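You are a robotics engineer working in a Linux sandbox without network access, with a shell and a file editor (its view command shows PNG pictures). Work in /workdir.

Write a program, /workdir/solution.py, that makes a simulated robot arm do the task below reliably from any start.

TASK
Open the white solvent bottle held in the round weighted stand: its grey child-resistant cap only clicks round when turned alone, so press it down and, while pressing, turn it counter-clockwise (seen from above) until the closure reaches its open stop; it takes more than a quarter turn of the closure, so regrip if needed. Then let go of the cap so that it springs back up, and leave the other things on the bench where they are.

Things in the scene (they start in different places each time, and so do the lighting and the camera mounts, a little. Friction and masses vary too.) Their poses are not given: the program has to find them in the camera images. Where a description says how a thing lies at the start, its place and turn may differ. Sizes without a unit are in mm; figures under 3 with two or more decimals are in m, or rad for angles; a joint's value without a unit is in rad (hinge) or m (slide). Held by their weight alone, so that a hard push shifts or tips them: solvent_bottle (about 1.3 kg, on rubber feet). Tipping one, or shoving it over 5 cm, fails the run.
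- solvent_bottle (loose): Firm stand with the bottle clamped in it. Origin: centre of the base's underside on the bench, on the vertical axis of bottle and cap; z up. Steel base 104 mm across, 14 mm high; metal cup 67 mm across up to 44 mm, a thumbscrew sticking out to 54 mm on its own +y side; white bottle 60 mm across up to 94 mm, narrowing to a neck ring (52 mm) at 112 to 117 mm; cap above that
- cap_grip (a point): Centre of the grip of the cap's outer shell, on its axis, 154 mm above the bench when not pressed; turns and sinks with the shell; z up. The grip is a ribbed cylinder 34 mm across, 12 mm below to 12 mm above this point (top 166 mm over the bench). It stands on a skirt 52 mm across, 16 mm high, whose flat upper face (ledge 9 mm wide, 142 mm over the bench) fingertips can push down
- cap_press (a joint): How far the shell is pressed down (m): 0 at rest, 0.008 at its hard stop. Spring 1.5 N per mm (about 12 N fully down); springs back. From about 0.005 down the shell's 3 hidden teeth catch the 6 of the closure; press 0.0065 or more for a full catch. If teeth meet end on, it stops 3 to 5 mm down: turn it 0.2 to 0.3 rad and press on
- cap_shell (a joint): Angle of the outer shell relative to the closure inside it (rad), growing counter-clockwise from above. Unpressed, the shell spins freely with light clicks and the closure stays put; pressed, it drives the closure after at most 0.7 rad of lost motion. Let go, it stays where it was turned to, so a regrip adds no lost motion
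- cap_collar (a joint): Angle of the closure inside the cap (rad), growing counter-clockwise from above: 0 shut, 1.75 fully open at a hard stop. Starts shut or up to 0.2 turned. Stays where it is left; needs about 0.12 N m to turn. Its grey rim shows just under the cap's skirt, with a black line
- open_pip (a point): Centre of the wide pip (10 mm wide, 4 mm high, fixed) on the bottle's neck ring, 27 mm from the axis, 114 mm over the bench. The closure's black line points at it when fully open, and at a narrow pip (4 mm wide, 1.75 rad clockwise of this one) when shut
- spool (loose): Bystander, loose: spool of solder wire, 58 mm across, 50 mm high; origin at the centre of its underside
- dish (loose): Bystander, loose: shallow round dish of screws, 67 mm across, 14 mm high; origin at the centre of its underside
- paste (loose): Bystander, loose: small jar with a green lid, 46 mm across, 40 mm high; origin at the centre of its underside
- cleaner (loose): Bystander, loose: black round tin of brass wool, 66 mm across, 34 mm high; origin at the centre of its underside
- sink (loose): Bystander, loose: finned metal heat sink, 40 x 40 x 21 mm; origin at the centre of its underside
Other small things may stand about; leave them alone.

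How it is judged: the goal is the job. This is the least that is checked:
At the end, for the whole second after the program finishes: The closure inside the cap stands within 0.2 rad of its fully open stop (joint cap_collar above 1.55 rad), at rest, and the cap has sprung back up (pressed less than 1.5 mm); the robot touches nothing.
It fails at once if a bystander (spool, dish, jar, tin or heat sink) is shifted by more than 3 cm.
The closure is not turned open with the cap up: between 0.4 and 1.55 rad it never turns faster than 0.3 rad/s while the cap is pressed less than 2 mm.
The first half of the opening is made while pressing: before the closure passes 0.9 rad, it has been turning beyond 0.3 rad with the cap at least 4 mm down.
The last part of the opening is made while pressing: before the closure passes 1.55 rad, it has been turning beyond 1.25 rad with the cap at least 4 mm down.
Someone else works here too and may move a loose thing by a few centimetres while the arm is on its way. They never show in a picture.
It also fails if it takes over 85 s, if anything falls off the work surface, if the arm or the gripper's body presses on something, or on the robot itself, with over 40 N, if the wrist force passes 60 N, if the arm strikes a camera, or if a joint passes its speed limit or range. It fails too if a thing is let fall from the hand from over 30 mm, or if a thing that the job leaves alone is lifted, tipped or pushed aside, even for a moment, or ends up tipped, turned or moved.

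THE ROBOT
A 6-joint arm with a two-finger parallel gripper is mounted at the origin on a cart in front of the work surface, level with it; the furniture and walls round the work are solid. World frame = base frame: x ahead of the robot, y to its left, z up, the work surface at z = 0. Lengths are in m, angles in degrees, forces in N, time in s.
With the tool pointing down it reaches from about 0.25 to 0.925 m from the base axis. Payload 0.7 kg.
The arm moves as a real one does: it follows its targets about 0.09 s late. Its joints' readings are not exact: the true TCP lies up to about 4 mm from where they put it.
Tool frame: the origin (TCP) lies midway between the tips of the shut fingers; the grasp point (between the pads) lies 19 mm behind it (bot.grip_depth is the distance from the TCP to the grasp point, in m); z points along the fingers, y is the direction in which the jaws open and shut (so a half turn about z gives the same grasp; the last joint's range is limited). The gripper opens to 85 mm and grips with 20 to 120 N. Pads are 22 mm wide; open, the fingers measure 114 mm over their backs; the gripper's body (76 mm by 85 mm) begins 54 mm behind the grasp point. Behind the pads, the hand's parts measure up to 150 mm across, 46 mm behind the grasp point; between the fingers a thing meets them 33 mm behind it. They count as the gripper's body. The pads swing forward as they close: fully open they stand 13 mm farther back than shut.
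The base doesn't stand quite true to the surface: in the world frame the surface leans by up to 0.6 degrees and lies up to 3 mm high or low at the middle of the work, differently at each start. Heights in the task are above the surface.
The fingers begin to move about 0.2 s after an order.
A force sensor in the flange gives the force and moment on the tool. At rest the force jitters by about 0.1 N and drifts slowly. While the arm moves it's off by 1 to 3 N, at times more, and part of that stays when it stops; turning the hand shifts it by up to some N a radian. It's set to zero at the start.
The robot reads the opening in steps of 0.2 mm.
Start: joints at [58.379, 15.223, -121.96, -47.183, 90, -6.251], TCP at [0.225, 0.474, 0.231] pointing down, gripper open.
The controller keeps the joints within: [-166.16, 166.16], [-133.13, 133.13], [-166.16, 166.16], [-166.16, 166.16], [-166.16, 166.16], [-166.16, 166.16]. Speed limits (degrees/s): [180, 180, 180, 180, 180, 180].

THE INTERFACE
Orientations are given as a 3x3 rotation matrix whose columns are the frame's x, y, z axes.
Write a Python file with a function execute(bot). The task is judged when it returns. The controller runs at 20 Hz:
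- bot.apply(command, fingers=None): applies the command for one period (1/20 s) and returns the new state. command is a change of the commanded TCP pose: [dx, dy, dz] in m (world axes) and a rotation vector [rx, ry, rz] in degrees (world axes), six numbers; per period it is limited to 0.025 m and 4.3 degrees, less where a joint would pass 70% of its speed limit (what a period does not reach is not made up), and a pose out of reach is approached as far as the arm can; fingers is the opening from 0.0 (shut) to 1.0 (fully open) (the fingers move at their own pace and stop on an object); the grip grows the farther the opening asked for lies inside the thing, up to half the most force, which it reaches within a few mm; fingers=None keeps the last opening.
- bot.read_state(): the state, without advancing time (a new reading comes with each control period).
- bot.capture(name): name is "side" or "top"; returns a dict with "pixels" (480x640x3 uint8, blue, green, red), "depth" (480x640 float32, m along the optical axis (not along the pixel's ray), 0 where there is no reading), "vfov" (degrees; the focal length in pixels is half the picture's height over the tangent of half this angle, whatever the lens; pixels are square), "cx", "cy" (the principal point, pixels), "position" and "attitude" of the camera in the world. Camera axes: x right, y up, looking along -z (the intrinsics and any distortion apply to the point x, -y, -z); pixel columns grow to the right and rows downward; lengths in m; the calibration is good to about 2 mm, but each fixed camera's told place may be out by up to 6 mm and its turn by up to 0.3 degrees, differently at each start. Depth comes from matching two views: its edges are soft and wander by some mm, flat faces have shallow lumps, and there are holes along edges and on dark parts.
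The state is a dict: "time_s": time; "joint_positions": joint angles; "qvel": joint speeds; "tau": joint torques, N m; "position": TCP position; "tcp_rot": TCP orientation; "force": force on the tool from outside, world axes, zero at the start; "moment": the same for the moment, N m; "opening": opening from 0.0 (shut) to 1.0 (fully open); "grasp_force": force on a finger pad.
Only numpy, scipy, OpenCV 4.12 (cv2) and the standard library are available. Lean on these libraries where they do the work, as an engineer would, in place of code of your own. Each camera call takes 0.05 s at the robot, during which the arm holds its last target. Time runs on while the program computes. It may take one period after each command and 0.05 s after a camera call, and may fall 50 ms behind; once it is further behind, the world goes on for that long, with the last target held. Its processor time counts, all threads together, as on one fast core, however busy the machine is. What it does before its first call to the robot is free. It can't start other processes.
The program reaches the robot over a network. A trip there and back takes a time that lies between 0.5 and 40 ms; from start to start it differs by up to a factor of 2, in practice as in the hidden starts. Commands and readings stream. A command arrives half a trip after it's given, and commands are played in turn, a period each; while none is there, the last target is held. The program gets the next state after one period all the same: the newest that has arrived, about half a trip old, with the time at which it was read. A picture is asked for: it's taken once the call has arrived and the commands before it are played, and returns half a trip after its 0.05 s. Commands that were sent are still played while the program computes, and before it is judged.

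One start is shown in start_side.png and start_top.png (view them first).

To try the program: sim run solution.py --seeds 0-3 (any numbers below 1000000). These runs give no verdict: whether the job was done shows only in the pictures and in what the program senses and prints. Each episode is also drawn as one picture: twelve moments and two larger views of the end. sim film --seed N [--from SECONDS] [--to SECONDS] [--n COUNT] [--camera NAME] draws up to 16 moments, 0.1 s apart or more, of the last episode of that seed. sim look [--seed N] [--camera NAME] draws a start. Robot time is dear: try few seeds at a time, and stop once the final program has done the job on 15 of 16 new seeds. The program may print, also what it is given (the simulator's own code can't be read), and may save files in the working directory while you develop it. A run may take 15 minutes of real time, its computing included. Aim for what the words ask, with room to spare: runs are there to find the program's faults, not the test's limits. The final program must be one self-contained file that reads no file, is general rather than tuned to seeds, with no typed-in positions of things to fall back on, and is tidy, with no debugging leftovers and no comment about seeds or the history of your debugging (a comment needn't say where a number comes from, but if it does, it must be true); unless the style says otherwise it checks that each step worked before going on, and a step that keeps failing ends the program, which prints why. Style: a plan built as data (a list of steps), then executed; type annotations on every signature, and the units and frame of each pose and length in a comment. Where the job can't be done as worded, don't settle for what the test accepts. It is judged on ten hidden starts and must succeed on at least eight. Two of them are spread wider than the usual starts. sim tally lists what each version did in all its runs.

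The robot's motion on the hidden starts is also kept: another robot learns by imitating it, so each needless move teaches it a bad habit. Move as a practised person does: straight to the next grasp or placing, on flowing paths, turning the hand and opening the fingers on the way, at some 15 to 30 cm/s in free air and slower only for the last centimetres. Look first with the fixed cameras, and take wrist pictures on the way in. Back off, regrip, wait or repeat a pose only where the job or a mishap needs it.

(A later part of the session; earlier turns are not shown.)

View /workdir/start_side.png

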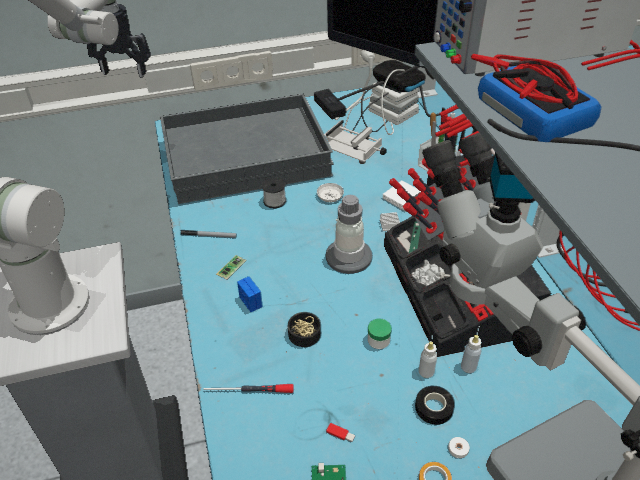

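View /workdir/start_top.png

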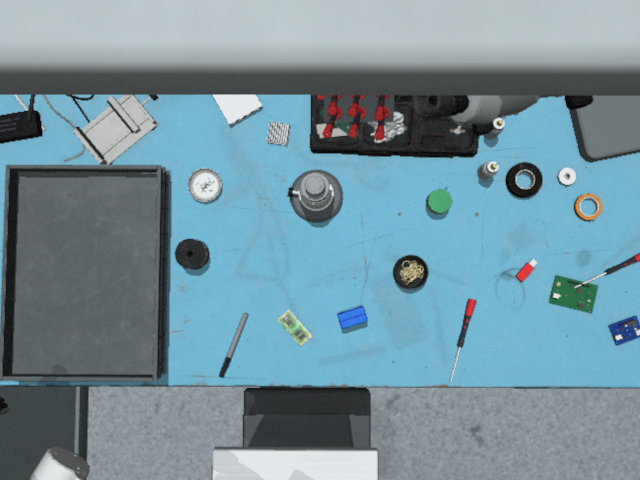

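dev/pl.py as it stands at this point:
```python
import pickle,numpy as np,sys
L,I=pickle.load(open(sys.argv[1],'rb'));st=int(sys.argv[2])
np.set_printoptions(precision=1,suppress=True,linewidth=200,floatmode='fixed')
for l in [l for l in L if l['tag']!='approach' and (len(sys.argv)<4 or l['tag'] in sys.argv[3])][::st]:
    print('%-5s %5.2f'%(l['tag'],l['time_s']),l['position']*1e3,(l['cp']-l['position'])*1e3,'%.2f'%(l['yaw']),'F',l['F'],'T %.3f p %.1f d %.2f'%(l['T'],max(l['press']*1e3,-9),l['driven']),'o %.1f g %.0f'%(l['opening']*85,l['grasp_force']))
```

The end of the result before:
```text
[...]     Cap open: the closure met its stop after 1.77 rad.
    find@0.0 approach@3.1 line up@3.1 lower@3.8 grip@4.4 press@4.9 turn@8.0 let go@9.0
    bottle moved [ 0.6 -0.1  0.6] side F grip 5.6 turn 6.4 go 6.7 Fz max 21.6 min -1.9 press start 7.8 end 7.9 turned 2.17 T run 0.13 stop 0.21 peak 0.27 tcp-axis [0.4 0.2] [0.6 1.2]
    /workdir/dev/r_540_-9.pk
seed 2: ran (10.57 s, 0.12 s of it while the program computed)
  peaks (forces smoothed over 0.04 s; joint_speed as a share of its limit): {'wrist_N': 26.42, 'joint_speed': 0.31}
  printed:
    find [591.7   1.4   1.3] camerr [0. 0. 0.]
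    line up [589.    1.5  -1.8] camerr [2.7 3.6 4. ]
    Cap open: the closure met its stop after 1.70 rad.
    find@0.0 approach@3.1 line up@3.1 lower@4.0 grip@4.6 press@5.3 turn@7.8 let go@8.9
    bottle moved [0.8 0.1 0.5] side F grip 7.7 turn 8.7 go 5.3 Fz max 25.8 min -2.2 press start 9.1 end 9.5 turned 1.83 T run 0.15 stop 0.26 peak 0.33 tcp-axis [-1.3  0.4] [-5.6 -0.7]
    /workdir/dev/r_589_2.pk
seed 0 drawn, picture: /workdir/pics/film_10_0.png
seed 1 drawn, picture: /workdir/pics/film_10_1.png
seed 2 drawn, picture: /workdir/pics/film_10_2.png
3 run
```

```bash
cd /workdir; python3 dev/pl.py dev/r_589_2.pk 1; python3 dev/pl.py dev/r_540_-9.pk 1 "grip press turn let go"
```

View /workdir/pics/film_10_2.png

```text
lower  3.12 [591.1   2.5 197.4] [ 0.6 -1.1 -1.2] -1.82 F [0.1 0.1 0.2] T -0.010 p -9.0 d 0.00 o 85.0 g 0
lower  3.29 [591.5   2.4 197.1] [ 0.1 -1.0 -1.0] -1.82 F [ 0.3 -0.0  0.3] T -0.005 p -9.0 d 0.00 o 85.0 g 0
lower  3.34 [591.6   2.4 197.0] [-0.1 -1.0 -1.8] -1.82 F [ 0.7 -0.3  0.8] T -0.007 p -9.0 d 0.00 o 85.0 g 0
lower  3.39 [591.6   2.3 196.7] [-0.5 -0.8 -3.7] -1.82 F [ 0.8 -0.2  0.7] T -0.011 p -9.0 d 0.00 o 85.0 g 0
lower  3.44 [591.5   2.0 196.1] [-1.0 -0.6 -6.5] -1.82 F [-0.1  0.2  0.7] T -0.004 p -9.0 d 0.00 o 85.0 g 0
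lower  3.49 [592.3   1.8 195.3] [ -2.4  -0.3 -10.4] -1.82 F [-0.7 -0.2  0.4] T -0.001 p -9.0 d 0.00 o 83.6 g 0
lower  3.54 [593.4   1.6 193.7] [ -3.9  -0.1 -14.1] -1.82 F [1.4 0.5 1.5] T -0.015 p -9.0 d 0.00 o 77.3 g 0
lower  3.59 [593.0   1.5 189.6] [ -3.8   0.0 -15.6] -1.82 F [ 1.1 -0.5  1.7] T -0.010 p -9.0 d 0.00 o 70.7 g 0
lower  3.64 [591.9   1.6 183.9] [ -2.8  -0.0 -15.4] -1.82 F [-0.4 -0.9  1.7] T 0.005 p -9.0 d 0.00 o 63.7 g 0
lower  3.69 [590.9   1.6 177.6] [ -1.9  -0.1 -14.7] -1.82 F [-0.0 -0.4  1.2] T 0.001 p -9.0 d 0.00 o 60.1 g 0
lower  3.74 [590.5   1.7 171.6] [ -1.5  -0.1 -14.1] -1.82 F [-0.1 -0.4  0.6] T 0.009 p -9.0 d 0.00 o 59.9 g 0
lower  3.79 [590.4   1.7 165.9] [ -1.3  -0.1 -13.0] -1.82 F [-0.4  0.2  0.8] T -0.001 p -9.0 d 0.00 o 59.9 g 0
lower  3.84 [590.3   1.7 160.4] [ -1.3  -0.1 -11.0] -1.82 F [-0.4  0.6  1.5] T -0.004 p -9.0 d 0.00 o 59.9 g 0
lower  3.89 [590.0   1.6 155.3] [-1.0 -0.1 -7.9] -1.82 F [0.2 0.6 0.5] T -0.001 p -9.0 d 0.00 o 59.9 g 0
lower  3.94 [589.7   1.6 151.0] [-0.7 -0.1 -4.6] -1.82 F [1.3 1.0 0.1] T 0.004 p -9.0 d 0.00 o 59.9 g 0
grip   3.99 [589.3   1.7 148.0] [-0.3 -0.2 -1.8] -1.82 F [ 0.8  0.7 -0.4] T 0.003 p -9.0 d 0.00 o 59.9 g 0
grip   4.12 [589.4   1.7 146.4] [-0.4 -0.1 -0.1] -1.82 F [ 0.4 -0.4  1.0] T -0.020 p -9.0 d 0.00 o 59.9 g 0
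grip   4.17 [589.4   1.7 146.4] [-0.4 -0.1 -0.2] -1.82 F [ 0.4 -0.3  0.8] T 0.001 p -9.0 d 0.00 o 59.9 g 0
grip   4.22 [589.4   1.7 146.4] [-0.4 -0.1 -0.1] -1.82 F [ 0.7 -0.0  0.7] T -0.001 p -9.0 d 0.00 o 59.9 g 0
grip   4.28 [589.3   1.7 146.3] [-0.3 -0.2 -0.1] -1.82 F [ 0.7 -0.2  0.8] T -0.014 p -9.0 d 0.00 o 59.9 g 0
grip   4.33 [589.3   1.7 146.3] [-0.3 -0.2 -0.1] -1.82 F [ 0.9 -0.2  0.4] T -0.002 p -9.0 d 0.00 o 58.7 g 0
grip   4.38 [589.2   1.7 146.3] [-0.2 -0.2 -0.0] -1.82 F [ 0.9 -0.0  0.9] T 0.003 p -9.0 d 0.00 o 51.7 g 0
grip   4.42 [589.2   1.7 146.2] [-0.2 -0.2  0.0] -1.82 F [ 0.8 -0.1  1.2] T 0.005 p -9.0 d 0.00 o 44.4 g 0
grip   4.47 [589.0   1.7 146.1] [-0.0 -0.2  0.1] -1.82 F [-4.4  1.8  2.4] T 0.025 p -9.0 d 0.00 o 36.9 g 3
grip   4.53 [588.7   1.8 145.9] [ 0.1 -0.2  0.3] -1.82 F [-3.5  2.0  3.3] T 0.015 p -9.0 d 0.00 o 32.7 g 24
press  4.58 [588.5   1.8 145.8] [ 0.1 -0.1  0.4] -1.82 F [-4.1  2.5  4.7] T 0.016 p 3.1 d 0.00 o 31.5 g 61
press  4.62 [588.4   1.8 145.7] [ 0.1  0.0 -0.6] -1.82 F [-3.6  1.7  4.5] T 0.010 p 3.2 d 0.00 o 31.5 g 60
press  4.67 [588.3   1.8 145.6] [ 0.0  0.1 -1.6] -1.82 F [-3.7  1.7  4.7] T 0.012 p 3.3 d 0.00 o 31.5 g 60
press  4.72 [588.3   1.8 145.7] [-0.2  0.2 -2.8] -1.82 F [-3.2  1.6  4.2] T 0.018 p 3.2 d 0.00 o 31.5 g 60
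press  4.78 [588.3   1.8 145.7] [-0.3  0.2 -4.0] -1.82 F [-3.1  1.8  4.1] T 0.020 p 3.2 d 0.00 o 31.5 g 60
press  4.83 [588.4   1.8 145.3] [-0.5  0.3 -4.7] -1.82 F [-4.2  2.6  4.5] T 0.021 p 3.6 d 0.00 o 31.5 g 60
press  4.88 [588.3   1.8 144.5] [-0.7  0.4 -5.0] -1.82 F [-4.4  1.6  6.0] T 0.008 p 4.5 d 0.00 o 31.5 g 60
press  4.92 [588.3   1.8 143.5] [-0.9  0.5 -5.0] -1.82 F [-6.1  1.8  7.0] T 0.014 p 5.4 d 0.00 o 31.5 g 60
press  4.97 [588.3   1.8 142.6] [-1.2  0.6 -4.9] -1.82 F [-6.5  2.1  7.8] T 0.002 p 6.3 d 0.00 o 31.5 g 60
press  5.03 [588.3   1.9 141.8] [-1.5  0.7 -4.8] -1.82 F [-6.2  2.8  8.8] T 0.019 p 7.1 d 0.00 o 31.5 g 60
press  5.08 [588.2   1.9 141.2] [-1.7  0.8 -4.8] -1.82 F [-6.6  3.0 10.1] T 0.004 p 7.7 d 0.00 o 31.5 g 61
press  5.12 [588.0   1.9 140.7] [-1.9  0.9 -4.6] -1.82 F [-6.6  2.5 10.7] T 0.013 p 8.2 d 0.00 o 31.5 g 61
press  5.17 [587.8   1.9 140.3] [-2.0  1.1 -4.6] -1.82 F [-6.7  3.0 11.5] T 0.002 p 8.6 d 0.00 o 31.5 g 61
press  5.22 [587.7   1.9 140.0] [-2.2  1.2 -4.5] -1.82 F [-7.1  3.0 11.9] T 0.002 p 8.9 d 0.00 o 31.5 g 61
turn   5.28 [587.5   1.9 139.8] [-2.4  1.3 -4.5] -1.82 F [-6.7  2.9 12.5] T 0.003 p 9.1 d 0.00 o 31.5 g 61
turn   5.33 [587.3   2.0 139.7] [-2.5  1.4 -4.5] -1.82 F [-6.1  3.4 12.5] T -0.008 p 9.2 d 0.00 o 31.5 g 61
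turn   5.38 [587.1   2.0 139.6] [-2.7  1.6 -4.6] -1.82 F [-6.2  4.2 13.0] T 0.008 p 9.3 d 0.00 o 31.5 g 61
turn   5.42 [587.0   2.0 139.6] [-2.9  1.8 -4.7] -1.81 F [-5.9  4.7 13.8] T 0.020 p 9.3 d 0.00 o 31.5 g 61
turn   5.47 [586.9   2.0 139.6] [-3.1  2.0 -4.7] -1.80 F [-5.2  3.6 13.9] T 0.012 p 9.3 d 0.00 o 31.5 g 61
turn   5.53 [586.8   2.0 139.6] [-3.3  2.2 -4.8] -1.77 F [-6.9  4.5 14.7] T 0.031 p 9.4 d 0.00 o 31.5 g 61
turn   5.58 [586.7   2.1 139.5] [-3.6  2.4 -4.8] -1.73 F [-6.4  5.4 16.4] T 0.034 p 9.4 d 0.00 o 31.5 g 61
turn   5.62 [586.6   2.1 139.5] [-3.8  2.7 -4.8] -1.69 F [-5.8  4.4 17.8] T 0.054 p 9.4 d 0.00 o 31.5 g 61
turn   5.67 [586.5   2.1 139.5] [-4.0  2.9 -4.8] -1.64 F [-5.2  4.0 18.2] T 0.138 p 9.4 d 0.05 o 31.5 g 61
turn   5.72 [586.4   2.1 139.4] [-4.1  3.1 -4.7] -1.59 F [-5.1  4.2 20.6] T 0.137 p 9.5 d 0.10 o 31.5 g 61
turn   5.78 [586.3   2.1 139.4] [-4.3  3.3 -4.6] -1.54 F [-6.0  4.0 22.2] T 0.136 p 9.5 d 0.15 o 31.5 g 62
turn   5.83 [586.2   2.1 139.4] [-4.5  3.5 -4.4] -1.49 F [-6.6  4.3 22.8] T 0.132 p 9.5 d 0.20 o 31.5 g 62
turn   5.88 [586.1   2.1 139.4] [-4.8  3.7 -4.2] -1.44 F [-6.7  3.2 24.1] T 0.138 p 9.6 d 0.24 o 31.5 g 62
turn   5.92 [586.0   2.1 139.3] [-5.0  3.9 -3.9] -1.39 F [-8.2  2.8 25.8] T 0.141 p 9.6 d 0.29 o 31.5 g 62
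turn   5.97 [585.9   2.1 139.3] [-5.3  4.0 -3.7] -1.34 F [-7.4  4.5 24.8] T 0.139 p 9.6 d 0.34 o 31.5 g 62
turn   6.03 [585.6   2.1 139.4] [-5.4  4.3 -3.5] -1.30 F [-4.0  4.4 22.7] T 0.136 p 9.6 d 0.39 o 31.5 g 62
turn   6.08 [585.4   2.2 139.4] [-5.4  4.4 -3.4] -1.25 F [-2.7  3.8 19.9] T 0.129 p 9.5 d 0.44 o 31.5 g 61
turn   6.12 [585.1   2.4 139.5] [-5.2  4.4 -3.3] -1.20 F [ 0.7  1.4 16.7] T 0.123 p 9.4 d 0.49 o 31.5 g 61
turn   6.17 [584.9   2.4 139.5] [-5.1  4.4 -3.4] -1.15 F [ 1.9  1.6 15.3] T 0.127 p 9.4 d 0.54 o 31.5 g 61
turn   6.22 [584.8   2.4 139.5] [-4.9  4.5 -3.4] -1.10 F [ 1.6  0.2 15.0] T 0.127 p 9.4 d 0.59 o 31.5 g 61
turn   6.28 [584.8   2.4 139.5] [-4.8  4.5 -3.5] -1.05 F [ 0.7 -2.2 15.5] T 0.120 p 9.4 d 0.64 o 31.5 g 61
turn   6.33 [584.7   2.4 139.5] [-4.7  4.4 -3.5] -1.00 F [-0.6 -0.5 16.8] T 0.133 p 9.5 d 0.69 o 31.5 g 61
turn   6.38 [584.7   2.4 139.4] [-4.7  4.5 -3.5] -0.95 F [-1.8  0.0 17.7] T 0.149 p 9.5 d 0.74 o 31.5 g 61
turn   6.42 [584.6   2.3 139.4] [-4.7  4.5 -3.4] -0.90 F [-2.1 -1.7 18.6] T 0.148 p 9.5 d 0.79 o 31.5 g 61
turn   6.47 [584.6   2.3 139.4] [-4.7  4.5 -3.4] -0.85 F [-2.7 -1.1 19.7] T 0.147 p 9.5 d 0.84 o 31.5 g 61
turn   6.53 [584.5   2.2 139.4] [-4.8  4.5 -3.3] -0.80 F [-2.8 -3.0 19.6] T 0.146 p 9.5 d 0.89 o 31.5 g 61
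turn   6.58 [584.4   2.2 139.4] [-4.8  4.4 -3.2] -0.75 F [-2.3 -2.8 17.4] T 0.149 p 9.5 d 0.94 o 31.5 g 61
turn   6.62 [584.3   2.2 139.4] [-4.7  4.3 -3.2] -0.70 F [-2.6 -3.9 17.9] T 0.160 p 9.5 d 0.99 o 31.5 g 61
turn   6.67 [584.2   2.1 139.4] [-4.7  4.1 -3.2] -0.65 F [-1.9 -3.9 16.1] T 0.143 p 9.5 d 1.04 o 31.5 g 61
turn   6.72 [584.1   2.1 139.5] [-4.7  4.0 -3.2] -0.60 F [-0.5 -2.3 16.4] T 0.154 p 9.5 d 1.09 o 31.5 g 61
turn   6.78 [584.0   2.1 139.5] [-4.6  3.9 -3.3] -0.55 F [-0.9 -3.8 16.5] T 0.137 p 9.5 d 1.14 o 31.5 g 61
turn   6.83 [583.9   2.0 139.5] [-4.6  3.8 -3.3] -0.49 F [-0.3 -4.6 17.9] T 0.156 p 9.5 d 1.19 o 31.5 g 61
turn   6.88 [583.9   2.0 139.5] [-4.6  3.6 -3.2] -0.44 F [-0.8 -5.4 19.3] T 0.153 p 9.5 d 1.24 o 31.5 g 61
turn   6.92 [583.8   2.0 139.5] [-4.6  3.4 -3.2] -0.39 F [-1.2 -5.8 18.8] T 0.157 p 9.5 d 1.30 o 31.5 g 61
turn   6.97 [583.8   1.9 139.5] [-4.6  3.1 -3.1] -0.34 F [-2.2 -6.6 17.1] T 0.156 p 9.4 d 1.35 o 31.5 g 61
turn   7.03 [583.7   1.9 139.5] [-4.7  2.8 -3.2] -0.30 F [-1.2 -5.2 16.6] T 0.160 p 9.4 d 1.39 o 31.5 g 61
turn   7.08 [583.7   1.9 139.5] [-4.7  2.5 -3.2] -0.25 F [-0.9 -6.4 15.8] T 0.168 p 9.4 d 1.44 o 31.5 g 61
turn   7.12 [583.6   1.9 139.5] [-4.7  2.2 -3.3] -0.22 F [ 0.3 -5.9 17.0] T 0.156 p 9.4 d 1.47 o 31.5 g 61
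turn   7.17 [583.6   1.9 139.6] [-4.6  1.9 -3.3] -0.20 F [-0.7 -5.8 16.6] T 0.164 p 9.3 d 1.49 o 31.5 g 61
turn   7.22 [583.6   1.9 139.6] [-4.6  1.6 -3.3] -0.18 F [-1.2 -6.5 16.5] T 0.154 p 9.3 d 1.51 o 31.5 g 61
turn   7.28 [583.6   1.9 139.6] [-4.7  1.3 -3.3] -0.16 F [-0.9 -7.4 18.0] T 0.158 p 9.3 d 1.53 o 31.5 g 61
turn   7.33 [583.5   1.7 139.5] [-4.7  1.1 -3.3] -0.14 F [-1.5 -5.8 16.2] T 0.155 p 9.4 d 1.55 o 31.5 g 61
turn   7.38 [583.5   1.5 139.5] [-4.7  1.1 -3.2] -0.13 F [-0.6 -4.8 16.4] T 0.153 p 9.4 d 1.56 o 31.5 g 61
turn   7.42 [583.4   1.3 139.5] [-4.7  1.1 -3.2] -0.11 F [-0.6 -5.0 16.0] T 0.134 p 9.4 d 1.58 o 31.5 g 61
turn   7.47 [583.4   1.1 139.5] [-4.7  1.0 -3.2] -0.10 F [-0.4 -3.5 16.5] T 0.140 p 9.5 d 1.59 o 31.5 g 61
turn   7.53 [583.4   1.0 139.5] [-4.7  0.9 -3.3] -0.08 F [ 0.3 -2.5 17.4] T 0.139 p 9.5 d 1.61 o 31.5 g 61
turn   7.58 [583.4   1.0 139.5] [-4.7  0.8 -3.2] -0.07 F [ 0.4 -2.4 17.1] T 0.120 p 9.5 d 1.62 o 31.5 g 61
turn   7.62 [583.4   0.9 139.5] [-4.7  0.8 -3.2] -0.05 F [-0.5 -2.3 16.9] T 0.131 p 9.5 d 1.64 o 31.5 g 61
turn   7.67 [583.4   0.9 139.5] [-4.7  0.8 -3.2] -0.04 F [ 0.3 -2.6 16.5] T 0.118 p 9.5 d 1.65 o 31.5 g 61
turn   7.72 [583.4   0.9 139.4] [-4.7  0.7 -3.3] -0.02 F [-0.6 -2.4 15.9] T 0.126 p 9.5 d 1.67 o 31.5 g 61
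turn   7.78 [583.4   0.8 139.4] [-4.7  0.7 -3.3] -0.01 F [-1.2 -0.7 16.5] T 0.211 p 9.5 d 1.68 o 31.5 g 61
let go  7.83 [583.4   0.8 139.4] [-4.7  0.7 -3.3] 0.01 F [-1.4 -2.0 17.4] T 0.264 p 9.5 d 1.70 o 31.5 g 61
let go  7.88 [583.4   0.7 139.4] [-3.8  0.6 -1.4] 0.02 F [-1.1 -2.1 17.1] T 0.335 p 9.5 d 1.70 o 31.5 g 61
let go  7.92 [583.4   0.7 139.5] [-2.8  0.5  0.4] 0.03 F [-0.4 -1.7 13.4] T 0.276 p 9.4 d 1.70 o 31.5 g 61
let go  7.97 [583.0   0.8 139.6] [-1.5  0.3  2.1] 0.02 F [ 4.0 -1.6  9.8] T 0.153 p 9.3 d 1.70 o 31.5 g 60
let go  8.03 [582.3   1.0 139.9] [ 0.2 -0.1  3.7] 0.01 F [ 5.3 -0.6  6.7] T 0.134 p 9.0 d 1.70 o 31.5 g 60
let go  8.07 [582.0   1.0 140.6] [ 1.4 -0.2  4.9] 0.01 F [3.9 0.2 7.1] T 0.096 p 8.3 d 1.70 o 32.9 g 16
let go  8.12 [580.9   1.0 140.6] [ 2.4 -0.3  4.8] 0.01 F [0.2 0.0 1.2] T -0.010 p 8.3 d 1.70 o 39.7 g 0
let go  8.18 [580.4   1.1 141.1] [ 2.9 -0.3  4.6] 0.01 F [-0.4 -0.5 -0.6] T -0.005 p 7.8 d 1.70 o 47.2 g 0
let go  8.22 [581.2   1.0 142.3] [ 2.2 -0.3  4.3] 0.01 F [-0.5 -0.8 -0.3] T -0.008 p 6.6 d 1.70 o 54.5 g 0
let go  8.28 [581.8   1.1 143.3] [ 1.6 -0.3  5.5] 0.01 F [-0.5 -0.5 -0.3] T -0.010 p 5.6 d 1.70 o 61.8 g 0
let go  8.32 [582.0   1.1 144.4] [ 1.4 -0.3  8.1] 0.01 F [ 0.0 -0.1 -1.0] T -0.010 p 4.5 d 1.70 o 68.8 g 0
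let go  8.38 [582.0   1.1 146.3] [ 1.3 -0.4 11.1] 0.01 F [-0.6 -0.0 -1.2] T -0.010 p 2.6 d 1.70 o 75.6 g 0
let go  8.43 [582.2   1.2 149.6] [ 1.2 -0.4 13.4] 0.01 F [ 1.2 -1.0 -1.0] T -0.019 p -0.7 d 1.70 o 82.2 g 0
let go  8.47 [582.4   1.2 154.4] [ 0.9 -0.4 14.5] 0.01 F [ 1.2 -1.3  0.2] T -0.001 p -5.5 d 1.70 o 84.8 g 0
let go  8.53 [582.8   1.2 160.3] [ 0.6 -0.4 14.4] 0.01 F [ 0.5 -0.8 -0.8] T 0.004 p -9.0 d 1.70 o 85.0 g 0
let go  8.57 [583.1   1.1 166.7] [ 0.3 -0.3 13.9] 0.01 F [ 0.4 -1.0 -2.0] T -0.007 p -9.0 d 1.70 o 85.0 g 0
let go  8.62 [583.3   1.1 173.0] [ 0.1 -0.3 13.3] 0.01 F [-0.2 -0.6 -1.1] T 0.014 p -9.0 d 1.70 o 85.0 g 0
let go  8.68 [583.4   1.1 179.1] [ 0.0 -0.3 12.1] 0.01 F [ 0.2  0.9 -0.3] T -0.005 p -9.0 d 1.70 o 85.0 g 0
let go  8.72 [583.4   1.1 185.0] [-0.0 -0.3  9.9] 0.01 F [ 1.9 -0.4 -2.2] T -0.012 p -9.0 d 1.70 o 85.0 g 0
let go  8.78 [583.5   1.1 190.3] [-0.2 -0.3  6.8] 0.01 F [ 0.2 -0.9 -0.5] T -0.016 p -9.0 d 1.70 o 85.0 g 0
let go  8.82 [583.7   1.1 194.7] [-0.3 -0.3  3.3] 0.01 F [-0.3 -0.5  0.2] T -0.012 p -9.0 d 1.70 o 85.0 g 0
grip   3.83 [540.6  -9.1 147.6] [-1.0 -0.1 -1.7] -1.77 F [ 0.4 -0.1 -1.3] T -0.027 p -9.0 d 0.00 o 59.9 g 0
grip   3.96 [540.3  -9.1 146.3] [-0.7 -0.1 -0.4] -1.77 F [ 0.4 -0.2  0.6] T -0.026 p -9.0 d 0.00 o 59.9 g 0
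grip   4.01 [540.3  -9.1 146.3] [-0.7 -0.1 -0.4] -1.77 F [0.4 0.0 0.3] T -0.021 p -9.0 d 0.00 o 59.9 g 0
grip   4.06 [540.2  -9.1 146.2] [-0.6 -0.1 -0.3] -1.77 F [0.7 0.0 0.4] T -0.018 p -9.0 d 0.00 o 59.9 g 0
grip   4.11 [540.1  -9.1 146.1] [-0.5 -0.1 -0.2] -1.77 F [ 1.1  0.2 -0.1] T -0.015 p -9.0 d 0.00 o 59.9 g 0
grip   4.16 [540.0  -9.1 146.1] [-0.4 -0.1 -0.2] -1.77 F [ 0.6 -0.2 -0.0] T -0.024 p -9.0 d 0.00 o 56.4 g 0
grip   4.21 [539.9  -9.0 146.0] [-0.3 -0.2 -0.1] -1.77 F [ 0.8 -0.4 -0.3] T -0.018 p -9.0 d 0.00 o 49.3 g 0
grip   4.26 [539.8  -9.0 146.0] [-0.2 -0.2 -0.1] -1.77 F [ 0.7 -0.5 -0.2] T -0.011 p -9.0 d 0.00 o 41.8 g 0
grip   4.31 [539.8  -9.0 146.0] [-0.2 -0.2 -0.1] -1.77 F [ 0.6 -0.3 -0.2] T -0.020 p -9.0 d 0.00 o 34.8 g 0
press  4.36 [539.7  -9.0 145.9] [-0.1 -0.2 -0.0] -1.77 F [0.1 0.2 0.4] T -0.010 p 0.2 d 0.00 o 32.2 g 38
press  4.41 [539.7  -9.0 145.9] [-0.1 -0.2 -1.7] -1.77 F [-0.1 -0.1  0.7] T -0.009 p 0.3 d 0.00 o 31.7 g 59
press  4.46 [539.8  -9.0 146.0] [-0.2 -0.2 -3.4] -1.77 F [-1.0 -0.3  0.4] T -0.019 p 0.2 d 0.00 o 31.7 g 59
press  4.51 [539.8  -9.0 145.6] [-0.2 -0.2 -4.7] -1.77 F [-1.7 -0.1  1.3] T -0.011 p 0.6 d 0.00 o 31.7 g 60
press  4.56 [539.8  -9.0 144.4] [-0.3 -0.2 -5.0] -1.77 F [-2.2  0.5  3.3] T -0.008 p 1.7 d 0.00 o 31.7 g 60
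press  4.61 [539.9  -9.0 142.9] [-0.4 -0.2 -4.7] -1.77 F [-3.5  0.1  6.2] T -0.001 p 3.3 d 0.00 o 31.7 g 60
press  4.66 [539.9  -9.0 141.3] [-0.6 -0.1 -4.1] -1.77 F [-4.2 -0.1  7.4] T -0.012 p 4.9 d 0.00 o 31.7 g 60
press  4.71 [540.0  -9.1 140.1] [-0.8 -0.1 -3.6] -1.77 F [-4.7 -0.2  8.8] T -0.007 p 6.1 d 0.00 o 31.7 g 60
press  4.76 [540.0  -9.1 139.2] [-1.1 -0.1 -3.3] -1.77 F [-5.3  0.4 10.9] T -0.017 p 6.9 d 0.00 o 31.7 g 61
press  4.81 [540.0  -9.1 138.7] [-1.3 -0.1 -3.1] -1.77 F [-5.5  0.9 11.9] T -0.009 p 7.5 d 0.00 o 31.7 g 61
turn   4.86 [539.9  -9.0 138.4] [-1.6 -0.1 -2.9] -1.77 F [-5.9  0.7 14.6] T -0.025 p 7.8 d 0.00 o 31.7 g 61
turn   4.91 [540.0  -9.0 138.4] [-1.9 -0.1 -3.0] -1.77 F [-6.4  0.5 14.7] T -0.029 p 7.8 d 0.00 o 31.7 g 61
turn   4.96 [539.9  -9.0 138.4] [-2.1 -0.0 -3.1] -1.77 F [-6.0 -0.3 14.2] T -0.013 p 7.8 d 0.00 o 31.7 g 61
turn   5.01 [539.8  -9.0 138.4] [-2.3 -0.1 -3.2] -1.76 F [-5.0  0.2 14.0] T -0.012 p 7.8 d 0.00 o 31.7 g 61
turn   5.06 [539.8  -9.0 138.4] [-2.5 -0.0 -3.3] -1.74 F [-4.6  0.4 13.2] T -0.015 p 7.8 d 0.00 o 31.7 g 61
turn   5.11 [539.7  -9.0 138.4] [-2.7 -0.0 -3.4] -1.71 F [-2.4  0.3 13.1] T 0.001 p 7.8 d 0.00 o 31.7 g 61
turn   5.16 [539.7  -9.0 138.4] [-2.7 -0.0 -3.5] -1.67 F [-2.0 -1.0 12.4] T 0.003 p 7.7 d 0.00 o 31.7 g 61
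turn   5.21 [539.7  -9.0 138.5] [-2.8 -0.1 -3.7] -1.62 F [-0.4  0.2 11.3] T -0.012 p 7.7 d 0.00 o 31.7 g 61
turn   5.26 [539.7  -9.0 138.5] [-2.8 -0.1 -4.0] -1.57 F [-1.0  0.7  9.7] T -0.004 p 7.7 d 0.00 o 31.7 g 61
turn   5.31 [539.7  -9.0 138.5] [-2.8 -0.0 -4.5] -1.52 F [-1.3  0.1 11.4] T -0.005 p 7.6 d 0.00 o 31.7 g 61
turn   5.36 [539.7  -9.0 138.4] [-2.9 -0.0 -4.6] -1.47 F [-1.2 -1.5 11.9] T 0.005 p 7.8 d 0.00 o 31.7 g 61
turn   5.41 [539.9  -9.1 138.3] [-3.1 -0.1 -4.6] -1.42 F [-4.4 -0.9 15.6] T 0.020 p 7.8 d 0.00 o 31.7 g 61
turn   5.46 [540.0  -9.1 138.3] [-3.4 -0.1 -4.7] -1.37 F [-4.1  0.2 17.8] T 0.042 p 7.9 d 0.00 o 31.7 g 61
turn   5.51 [540.0  -9.1 138.3] [-3.6 -0.1 -4.6] -1.32 F [-3.7  0.6 17.9] T 0.118 p 7.9 d 0.05 o 31.7 g 61
turn   5.56 [539.9  -9.1 138.3] [-3.7 -0.1 -4.6] -1.27 F [-1.4  0.4 17.5] T 0.146 p 7.9 d 0.10 o 31.7 g 61
turn   5.61 [539.9  -9.0 138.3] [-3.7 -0.1 -4.6] -1.22 F [-2.0  1.4 15.7] T 0.144 p 7.8 d 0.15 o 31.7 g 61
turn   5.66 [539.9  -9.0 138.3] [-3.8 -0.0 -4.7] -1.17 F [-0.8  0.9 15.5] T 0.148 p 7.8 d 0.20 o 31.7 g 61
turn   5.71 [539.9  -9.0 138.4] [-3.8 -0.0 -4.7] -1.12 F [-1.0  0.3 13.2] T 0.142 p 7.8 d 0.25 o 31.7 g 61
turn   5.76 [539.9  -9.0 138.4] [-3.8 -0.0 -4.9] -1.07 F [-0.3  1.4 13.9] T 0.138 p 7.8 d 0.30 o 31.7 g 61
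turn   5.81 [540.0  -9.0 138.4] [-3.8 -0.0 -5.0] -1.02 F [-0.4  0.7 12.9] T 0.156 p 7.8 d 0.35 o 31.7 g 61
turn   5.86 [540.0  -9.0 138.4] [-3.8 -0.0 -5.1] -0.97 F [ 0.8  0.9 13.0] T 0.143 p 7.8 d 0.40 o 31.7 g 61
turn   5.91 [540.0  -9.0 138.4] [-3.9 -0.0 -5.2] -0.92 F [-0.7  3.1 14.1] T 0.134 p 7.8 d 0.45 o 31.7 g 61
turn   5.96 [540.1  -9.0 138.3] [-4.0  0.1 -5.3] -0.87 F [-2.1  1.7 15.2] T 0.149 p 7.8 d 0.50 o 31.7 g 61
turn   6.01 [540.2  -9.0 138.3] [-4.1  0.2 -5.3] -0.82 F [-1.3  2.3 16.8] T 0.146 p 7.8 d 0.55 o 31.7 g 61
turn   6.06 [540.2  -9.0 138.3] [-4.2  0.3 -5.3] -0.77 F [-0.1  2.2 17.4] T 0.120 p 7.8 d 0.60 o 31.7 g 61
turn   6.11 [540.2  -9.0 138.3] [-4.2  0.3 -5.3] -0.72 F [-1.0  4.2 15.9] T 0.143 p 7.8 d 0.65 o 31.7 g 61
turn   6.16 [540.2  -9.0 138.3] [-4.3  0.5 -5.3] -0.67 F [ 0.4  3.8 15.2] T 0.151 p 7.8 d 0.70 o 31.7 g 61
turn   6.21 [540.2  -9.0 138.4] [-4.3  0.6 -5.4] -0.62 F [-0.3  4.2 16.5] T 0.133 p 7.8 d 0.75 o 31.7 g 61
turn   6.26 [540.2  -8.9 138.4] [-4.3  0.8 -5.4] -0.57 F [ 0.0  4.7 16.5] T 0.135 p 7.8 d 0.80 o 31.7 g 61
turn   6.31 [540.3  -8.9 138.3] [-4.3  1.0 -5.4] -0.52 F [ 0.1  3.5 15.7] T 0.130 p 7.8 d 0.85 o 31.7 g 61
turn   6.36 [540.3  -8.9 138.3] [-4.3  1.1 -5.5] -0.47 F [-0.2  4.6 15.8] T 0.139 p 7.8 d 0.90 o 31.7 g 61
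turn   6.41 [540.3  -8.8 138.3] [-4.4  1.3 -5.5] -0.42 F [ 0.4  4.9 17.2] T 0.122 p 7.8 d 0.95 o 31.7 g 61
turn   6.46 [540.3  -8.8 138.3] [-4.4  1.5 -5.5] -0.37 F [-0.0  4.0 15.7] T 0.131 p 7.8 d 1.00 o 31.7 g 61
turn   6.51 [540.3  -8.7 138.3] [-4.4  1.6 -5.5] -0.32 F [ 0.4  3.8 16.7] T 0.130 p 7.8 d 1.05 o 31.7 g 61
turn   6.56 [540.3  -8.7 138.3] [-4.4  1.8 -5.5] -0.27 F [-0.3  5.7 16.9] T 0.126 p 7.8 d 1.10 o 31.7 g 61
turn   6.61 [540.3  -8.7 138.3] [-4.4  2.0 -5.5] -0.22 F [-0.9  4.7 16.1] T 0.140 p 7.9 d 1.15 o 31.7 g 61
turn   6.66 [540.3  -8.6 138.3] [-4.4  2.2 -5.6] -0.18 F [-1.4  4.3 17.0] T 0.127 p 7.9 d 1.20 o 31.7 g 61
turn   6.71 [540.3  -8.6 138.3] [-4.5  2.4 -5.5] -0.13 F [-2.3  3.4 18.7] T 0.128 p 7.9 d 1.25 o 31.7 g 61
turn   6.76 [540.3  -8.6 138.3] [-4.6  2.5 -5.5] -0.08 F [-0.3  4.4 18.2] T 0.140 p 7.9 d 1.30 o 31.7 g 61
turn   6.81 [540.3  -8.5 138.3] [-4.6  2.6 -5.4] -0.03 F [-0.2  6.2 16.7] T 0.121 p 7.9 d 1.35 o 31.7 g 61
turn   6.86 [540.3  -8.5 138.3] [-4.6  2.9 -5.5] 0.02 F [ 0.3  6.4 17.8] T 0.130 p 7.9 d 1.39 o 31.7 g 61
turn   6.91 [540.3  -8.4 138.3] [-4.5  3.2 -5.4] 0.06 F [-1.3  5.2 17.6] T 0.123 p 7.9 d 1.43 o 31.7 g 61
turn   6.96 [540.3  -8.4 138.3] [-4.6  3.4 -5.4] 0.09 F [-1.3  6.2 19.0] T 0.108 p 7.9 d 1.46 o 31.7 g 61
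turn   7.01 [540.3  -8.4 138.3] [-4.7  3.7 -5.3] 0.11 F [-0.9  4.9 18.7] T 0.111 p 7.9 d 1.48 o 31.7 g 61
turn   7.06 [540.3  -8.3 138.3] [-4.7  3.8 -5.3] 0.13 F [-0.3  3.0 18.3] T 0.137 p 7.9 d 1.50 o 31.7 g 61
turn   7.11 [540.3  -8.2 138.3] [-4.7  3.9 -5.2] 0.14 F [-1.2  3.1 19.1] T 0.125 p 7.9 d 1.51 o 31.7 g 61
turn   7.16 [540.2  -8.2 138.3] [-4.8  4.0 -5.2] 0.16 F [-1.3  2.6 18.3] T 0.120 p 7.9 d 1.53 o 31.7 g 61
turn   7.21 [540.2  -8.1 138.3] [-4.8  4.1 -5.1] 0.17 F [-1.3  1.0 18.8] T 0.137 p 7.9 d 1.54 o 31.7 g 61
turn   7.26 [540.2  -8.1 138.3] [-4.8  4.0 -5.1] 0.19 F [-0.9  0.8 18.9] T 0.130 p 7.9 d 1.56 o 31.7 g 61
turn   7.31 [540.2  -8.1 138.3] [-4.8  4.0 -5.0] 0.20 F [-1.3  0.9 19.9] T 0.131 p 7.9 d 1.57 o 31.7 g 61
turn   7.36 [540.2  -8.1 138.3] [-4.8  4.1 -4.9] 0.22 F [-1.7  0.7 20.1] T 0.124 p 7.9 d 1.59 o 31.7 g 61
turn   7.41 [540.2  -8.1 138.3] [-4.9  4.1 -4.8] 0.23 F [-1.2  0.7 20.0] T 0.125 p 7.9 d 1.60 o 31.7 g 61
turn   7.46 [540.2  -8.1 138.3] [-4.9  4.1 -4.7] 0.25 F [-1.0  1.3 20.2] T 0.123 p 7.9 d 1.62 o 31.7 g 61
turn   7.51 [540.2  -8.1 138.3] [-4.9  4.1 -4.6] 0.26 F [-1.2  0.9 20.5] T 0.129 p 7.9 d 1.63 o 31.7 g 62
turn   7.56 [540.2  -8.0 138.3] [-4.9  4.1 -4.5] 0.28 F [-1.1  1.0 19.8] T 0.134 p 7.9 d 1.65 o 31.7 g 62
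turn   7.61 [540.2  -8.0 138.3] [-5.0  4.1 -4.5] 0.29 F [-1.1  1.7 19.2] T 0.123 p 7.9 d 1.66 o 31.7 g 62
turn   7.66 [540.2  -8.0 138.3] [-5.0  4.1 -4.4] 0.31 F [-1.4  0.5 20.3] T 0.128 p 7.9 d 1.68 o 31.7 g 62
turn   7.71 [540.2  -8.0 138.3] [-5.0  4.1 -4.3] 0.32 F [-0.6  1.4 20.5] T 0.128 p 7.9 d 1.69 o 31.7 g 62
turn   7.76 [540.2  -8.0 138.3] [-5.0  4.1 -4.2] 0.34 F [-0.7  0.3 21.6] T 0.136 p 7.9 d 1.71 o 31.7 g 62
turn   7.81 [540.2  -8.0 138.3] [-5.0  4.1 -4.0] 0.35 F [-1.2  1.5 21.0] T 0.123 p 7.9 d 1.72 o 31.7 g 62
turn   7.86 [540.2  -8.0 138.3] [-5.1  4.2 -3.9] 0.37 F [-1.5  1.1 20.2] T 0.127 p 7.9 d 1.74 o 31.7 g 62
turn   7.91 [540.2  -8.0 138.3] [-5.1  4.2 -3.8] 0.38 F [-1.7  0.8 20.6] T 0.123 p 7.9 d 1.75 o 31.7 g 62
let go  7.96 [540.2  -7.9 138.3] [-5.1  4.2 -3.7] 0.40 F [-0.7  1.0 20.9] T 0.215 p 7.9 d 1.77 o 31.7 g 62
let go  8.01 [540.2  -7.9 138.3] [-4.1  3.3 -1.8] 0.41 F [-1.6  1.6 21.0] T 0.273 p 7.9 d 1.77 o 31.7 g 62
let go  8.06 [540.0  -7.9 138.3] [-2.9  2.5  0.2] 0.41 F [ 0.5  1.9 20.8] T 0.152 p 7.9 d 1.77 o 31.7 g 62
let go  8.11 [539.4  -7.9 138.5] [-1.3  1.6  1.9] 0.40 F [ 6.0 -0.3 13.3] T 0.125 p 7.7 d 1.77 o 31.7 g 61
let go  8.16 [538.9  -7.8 138.7] [0.3 0.7 3.6] 0.40 F [6.7 0.1 7.4] T 0.112 p 7.4 d 1.77 o 31.7 g 60
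let go  8.21 [538.5  -7.9 139.2] [ 1.7 -0.0  5.0] 0.40 F [2.1 0.1 1.0] T -0.001 p 7.0 d 1.77 o 35.2 g 1
let go  8.26 [537.3  -7.8 139.2] [ 2.8 -0.2  5.1] 0.40 F [-0.2 -0.1  0.1] T 0.002 p 7.0 d 1.77 o 42.3 g 0
let go  8.31 [537.1  -7.7 139.8] [ 3.0 -0.2  4.7] 0.40 F [ 0.0  0.3 -0.1] T 0.012 p 6.4 d 1.77 o 49.8 g 0
let go  8.36 [537.7  -7.8 140.8] [ 2.5 -0.1  4.7] 0.40 F [ 0.2 -0.4 -0.5] T 0.003 p 5.4 d 1.77 o 57.1 g 0
let go  8.41 [538.2  -7.9 141.8] [ 2.0 -0.1  5.9] 0.40 F [ 0.7  0.7 -0.6] T -0.007 p 4.4 d 1.77 o 64.4 g 0
let go  8.46 [538.4  -7.9 143.2] [ 1.8 -0.1  8.2] 0.40 F [ 0.3  0.5 -1.2] T -0.006 p 3.0 d 1.77 o 71.2 g 0
let go  8.51 [538.6  -7.9 145.7] [ 1.6 -0.0 10.7] 0.40 F [ 0.6  0.3 -1.4] T -0.003 p 0.5 d 1.77 o 78.0 g 0
let go  8.56 [538.8  -7.9 149.6] [ 1.4 -0.0 12.5] 0.40 F [ 0.1  0.8 -1.4] T -0.005 p -3.5 d 1.77 o 84.1 g 0
let go  8.61 [539.2  -8.0 155.0] [ 1.0  0.0 13.1] 0.40 F [ 0.3  1.9 -1.9] T -0.019 p -8.8 d 1.77 o 85.0 g 0
let go  8.66 [539.5  -8.0 161.2] [ 0.7  0.1 12.9] 0.40 F [-0.3  0.8 -1.7] T -0.004 p -9.0 d 1.77 o 85.0 g 0
let go  8.71 [539.7  -8.0 167.5] [ 0.5  0.1 12.5] 0.40 F [ 0.7  0.1 -1.2] T 0.003 p -9.0 d 1.77 o 85.0 g 0
let go  8.76 [539.8  -8.1 173.7] [ 0.4  0.1 12.0] 0.40 F [ 1.3  0.4 -1.2] T -0.007 p -9.0 d 1.77 o 85.0 g 0
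let go  8.81 [539.9  -8.1 179.8] [ 0.3  0.1 10.9] 0.40 F [ 1.1 -0.2 -0.5] T -0.004 p -9.0 d 1.77 o 85.0 g 0
let go  8.86 [540.0  -8.1 185.6] [0.2 0.1 8.8] 0.40 F [ 0.3 -0.6  0.4] T 0.000 p -9.0 d 1.77 o 85.0 g 0
let go  8.91 [540.1  -8.1 190.8] [0.1 0.2 5.9] 0.40 F [-0.8 -0.4 -1.7] T 0.007 p -9.0 d 1.77 o 85.0 g 0
let go  8.96 [540.3  -8.1 194.8] [-0.1  0.2  2.8] 0.40 F [-0.5  0.8 -0.8] T -0.016 p -9.0 d 1.77 o 85.0 g 0
```

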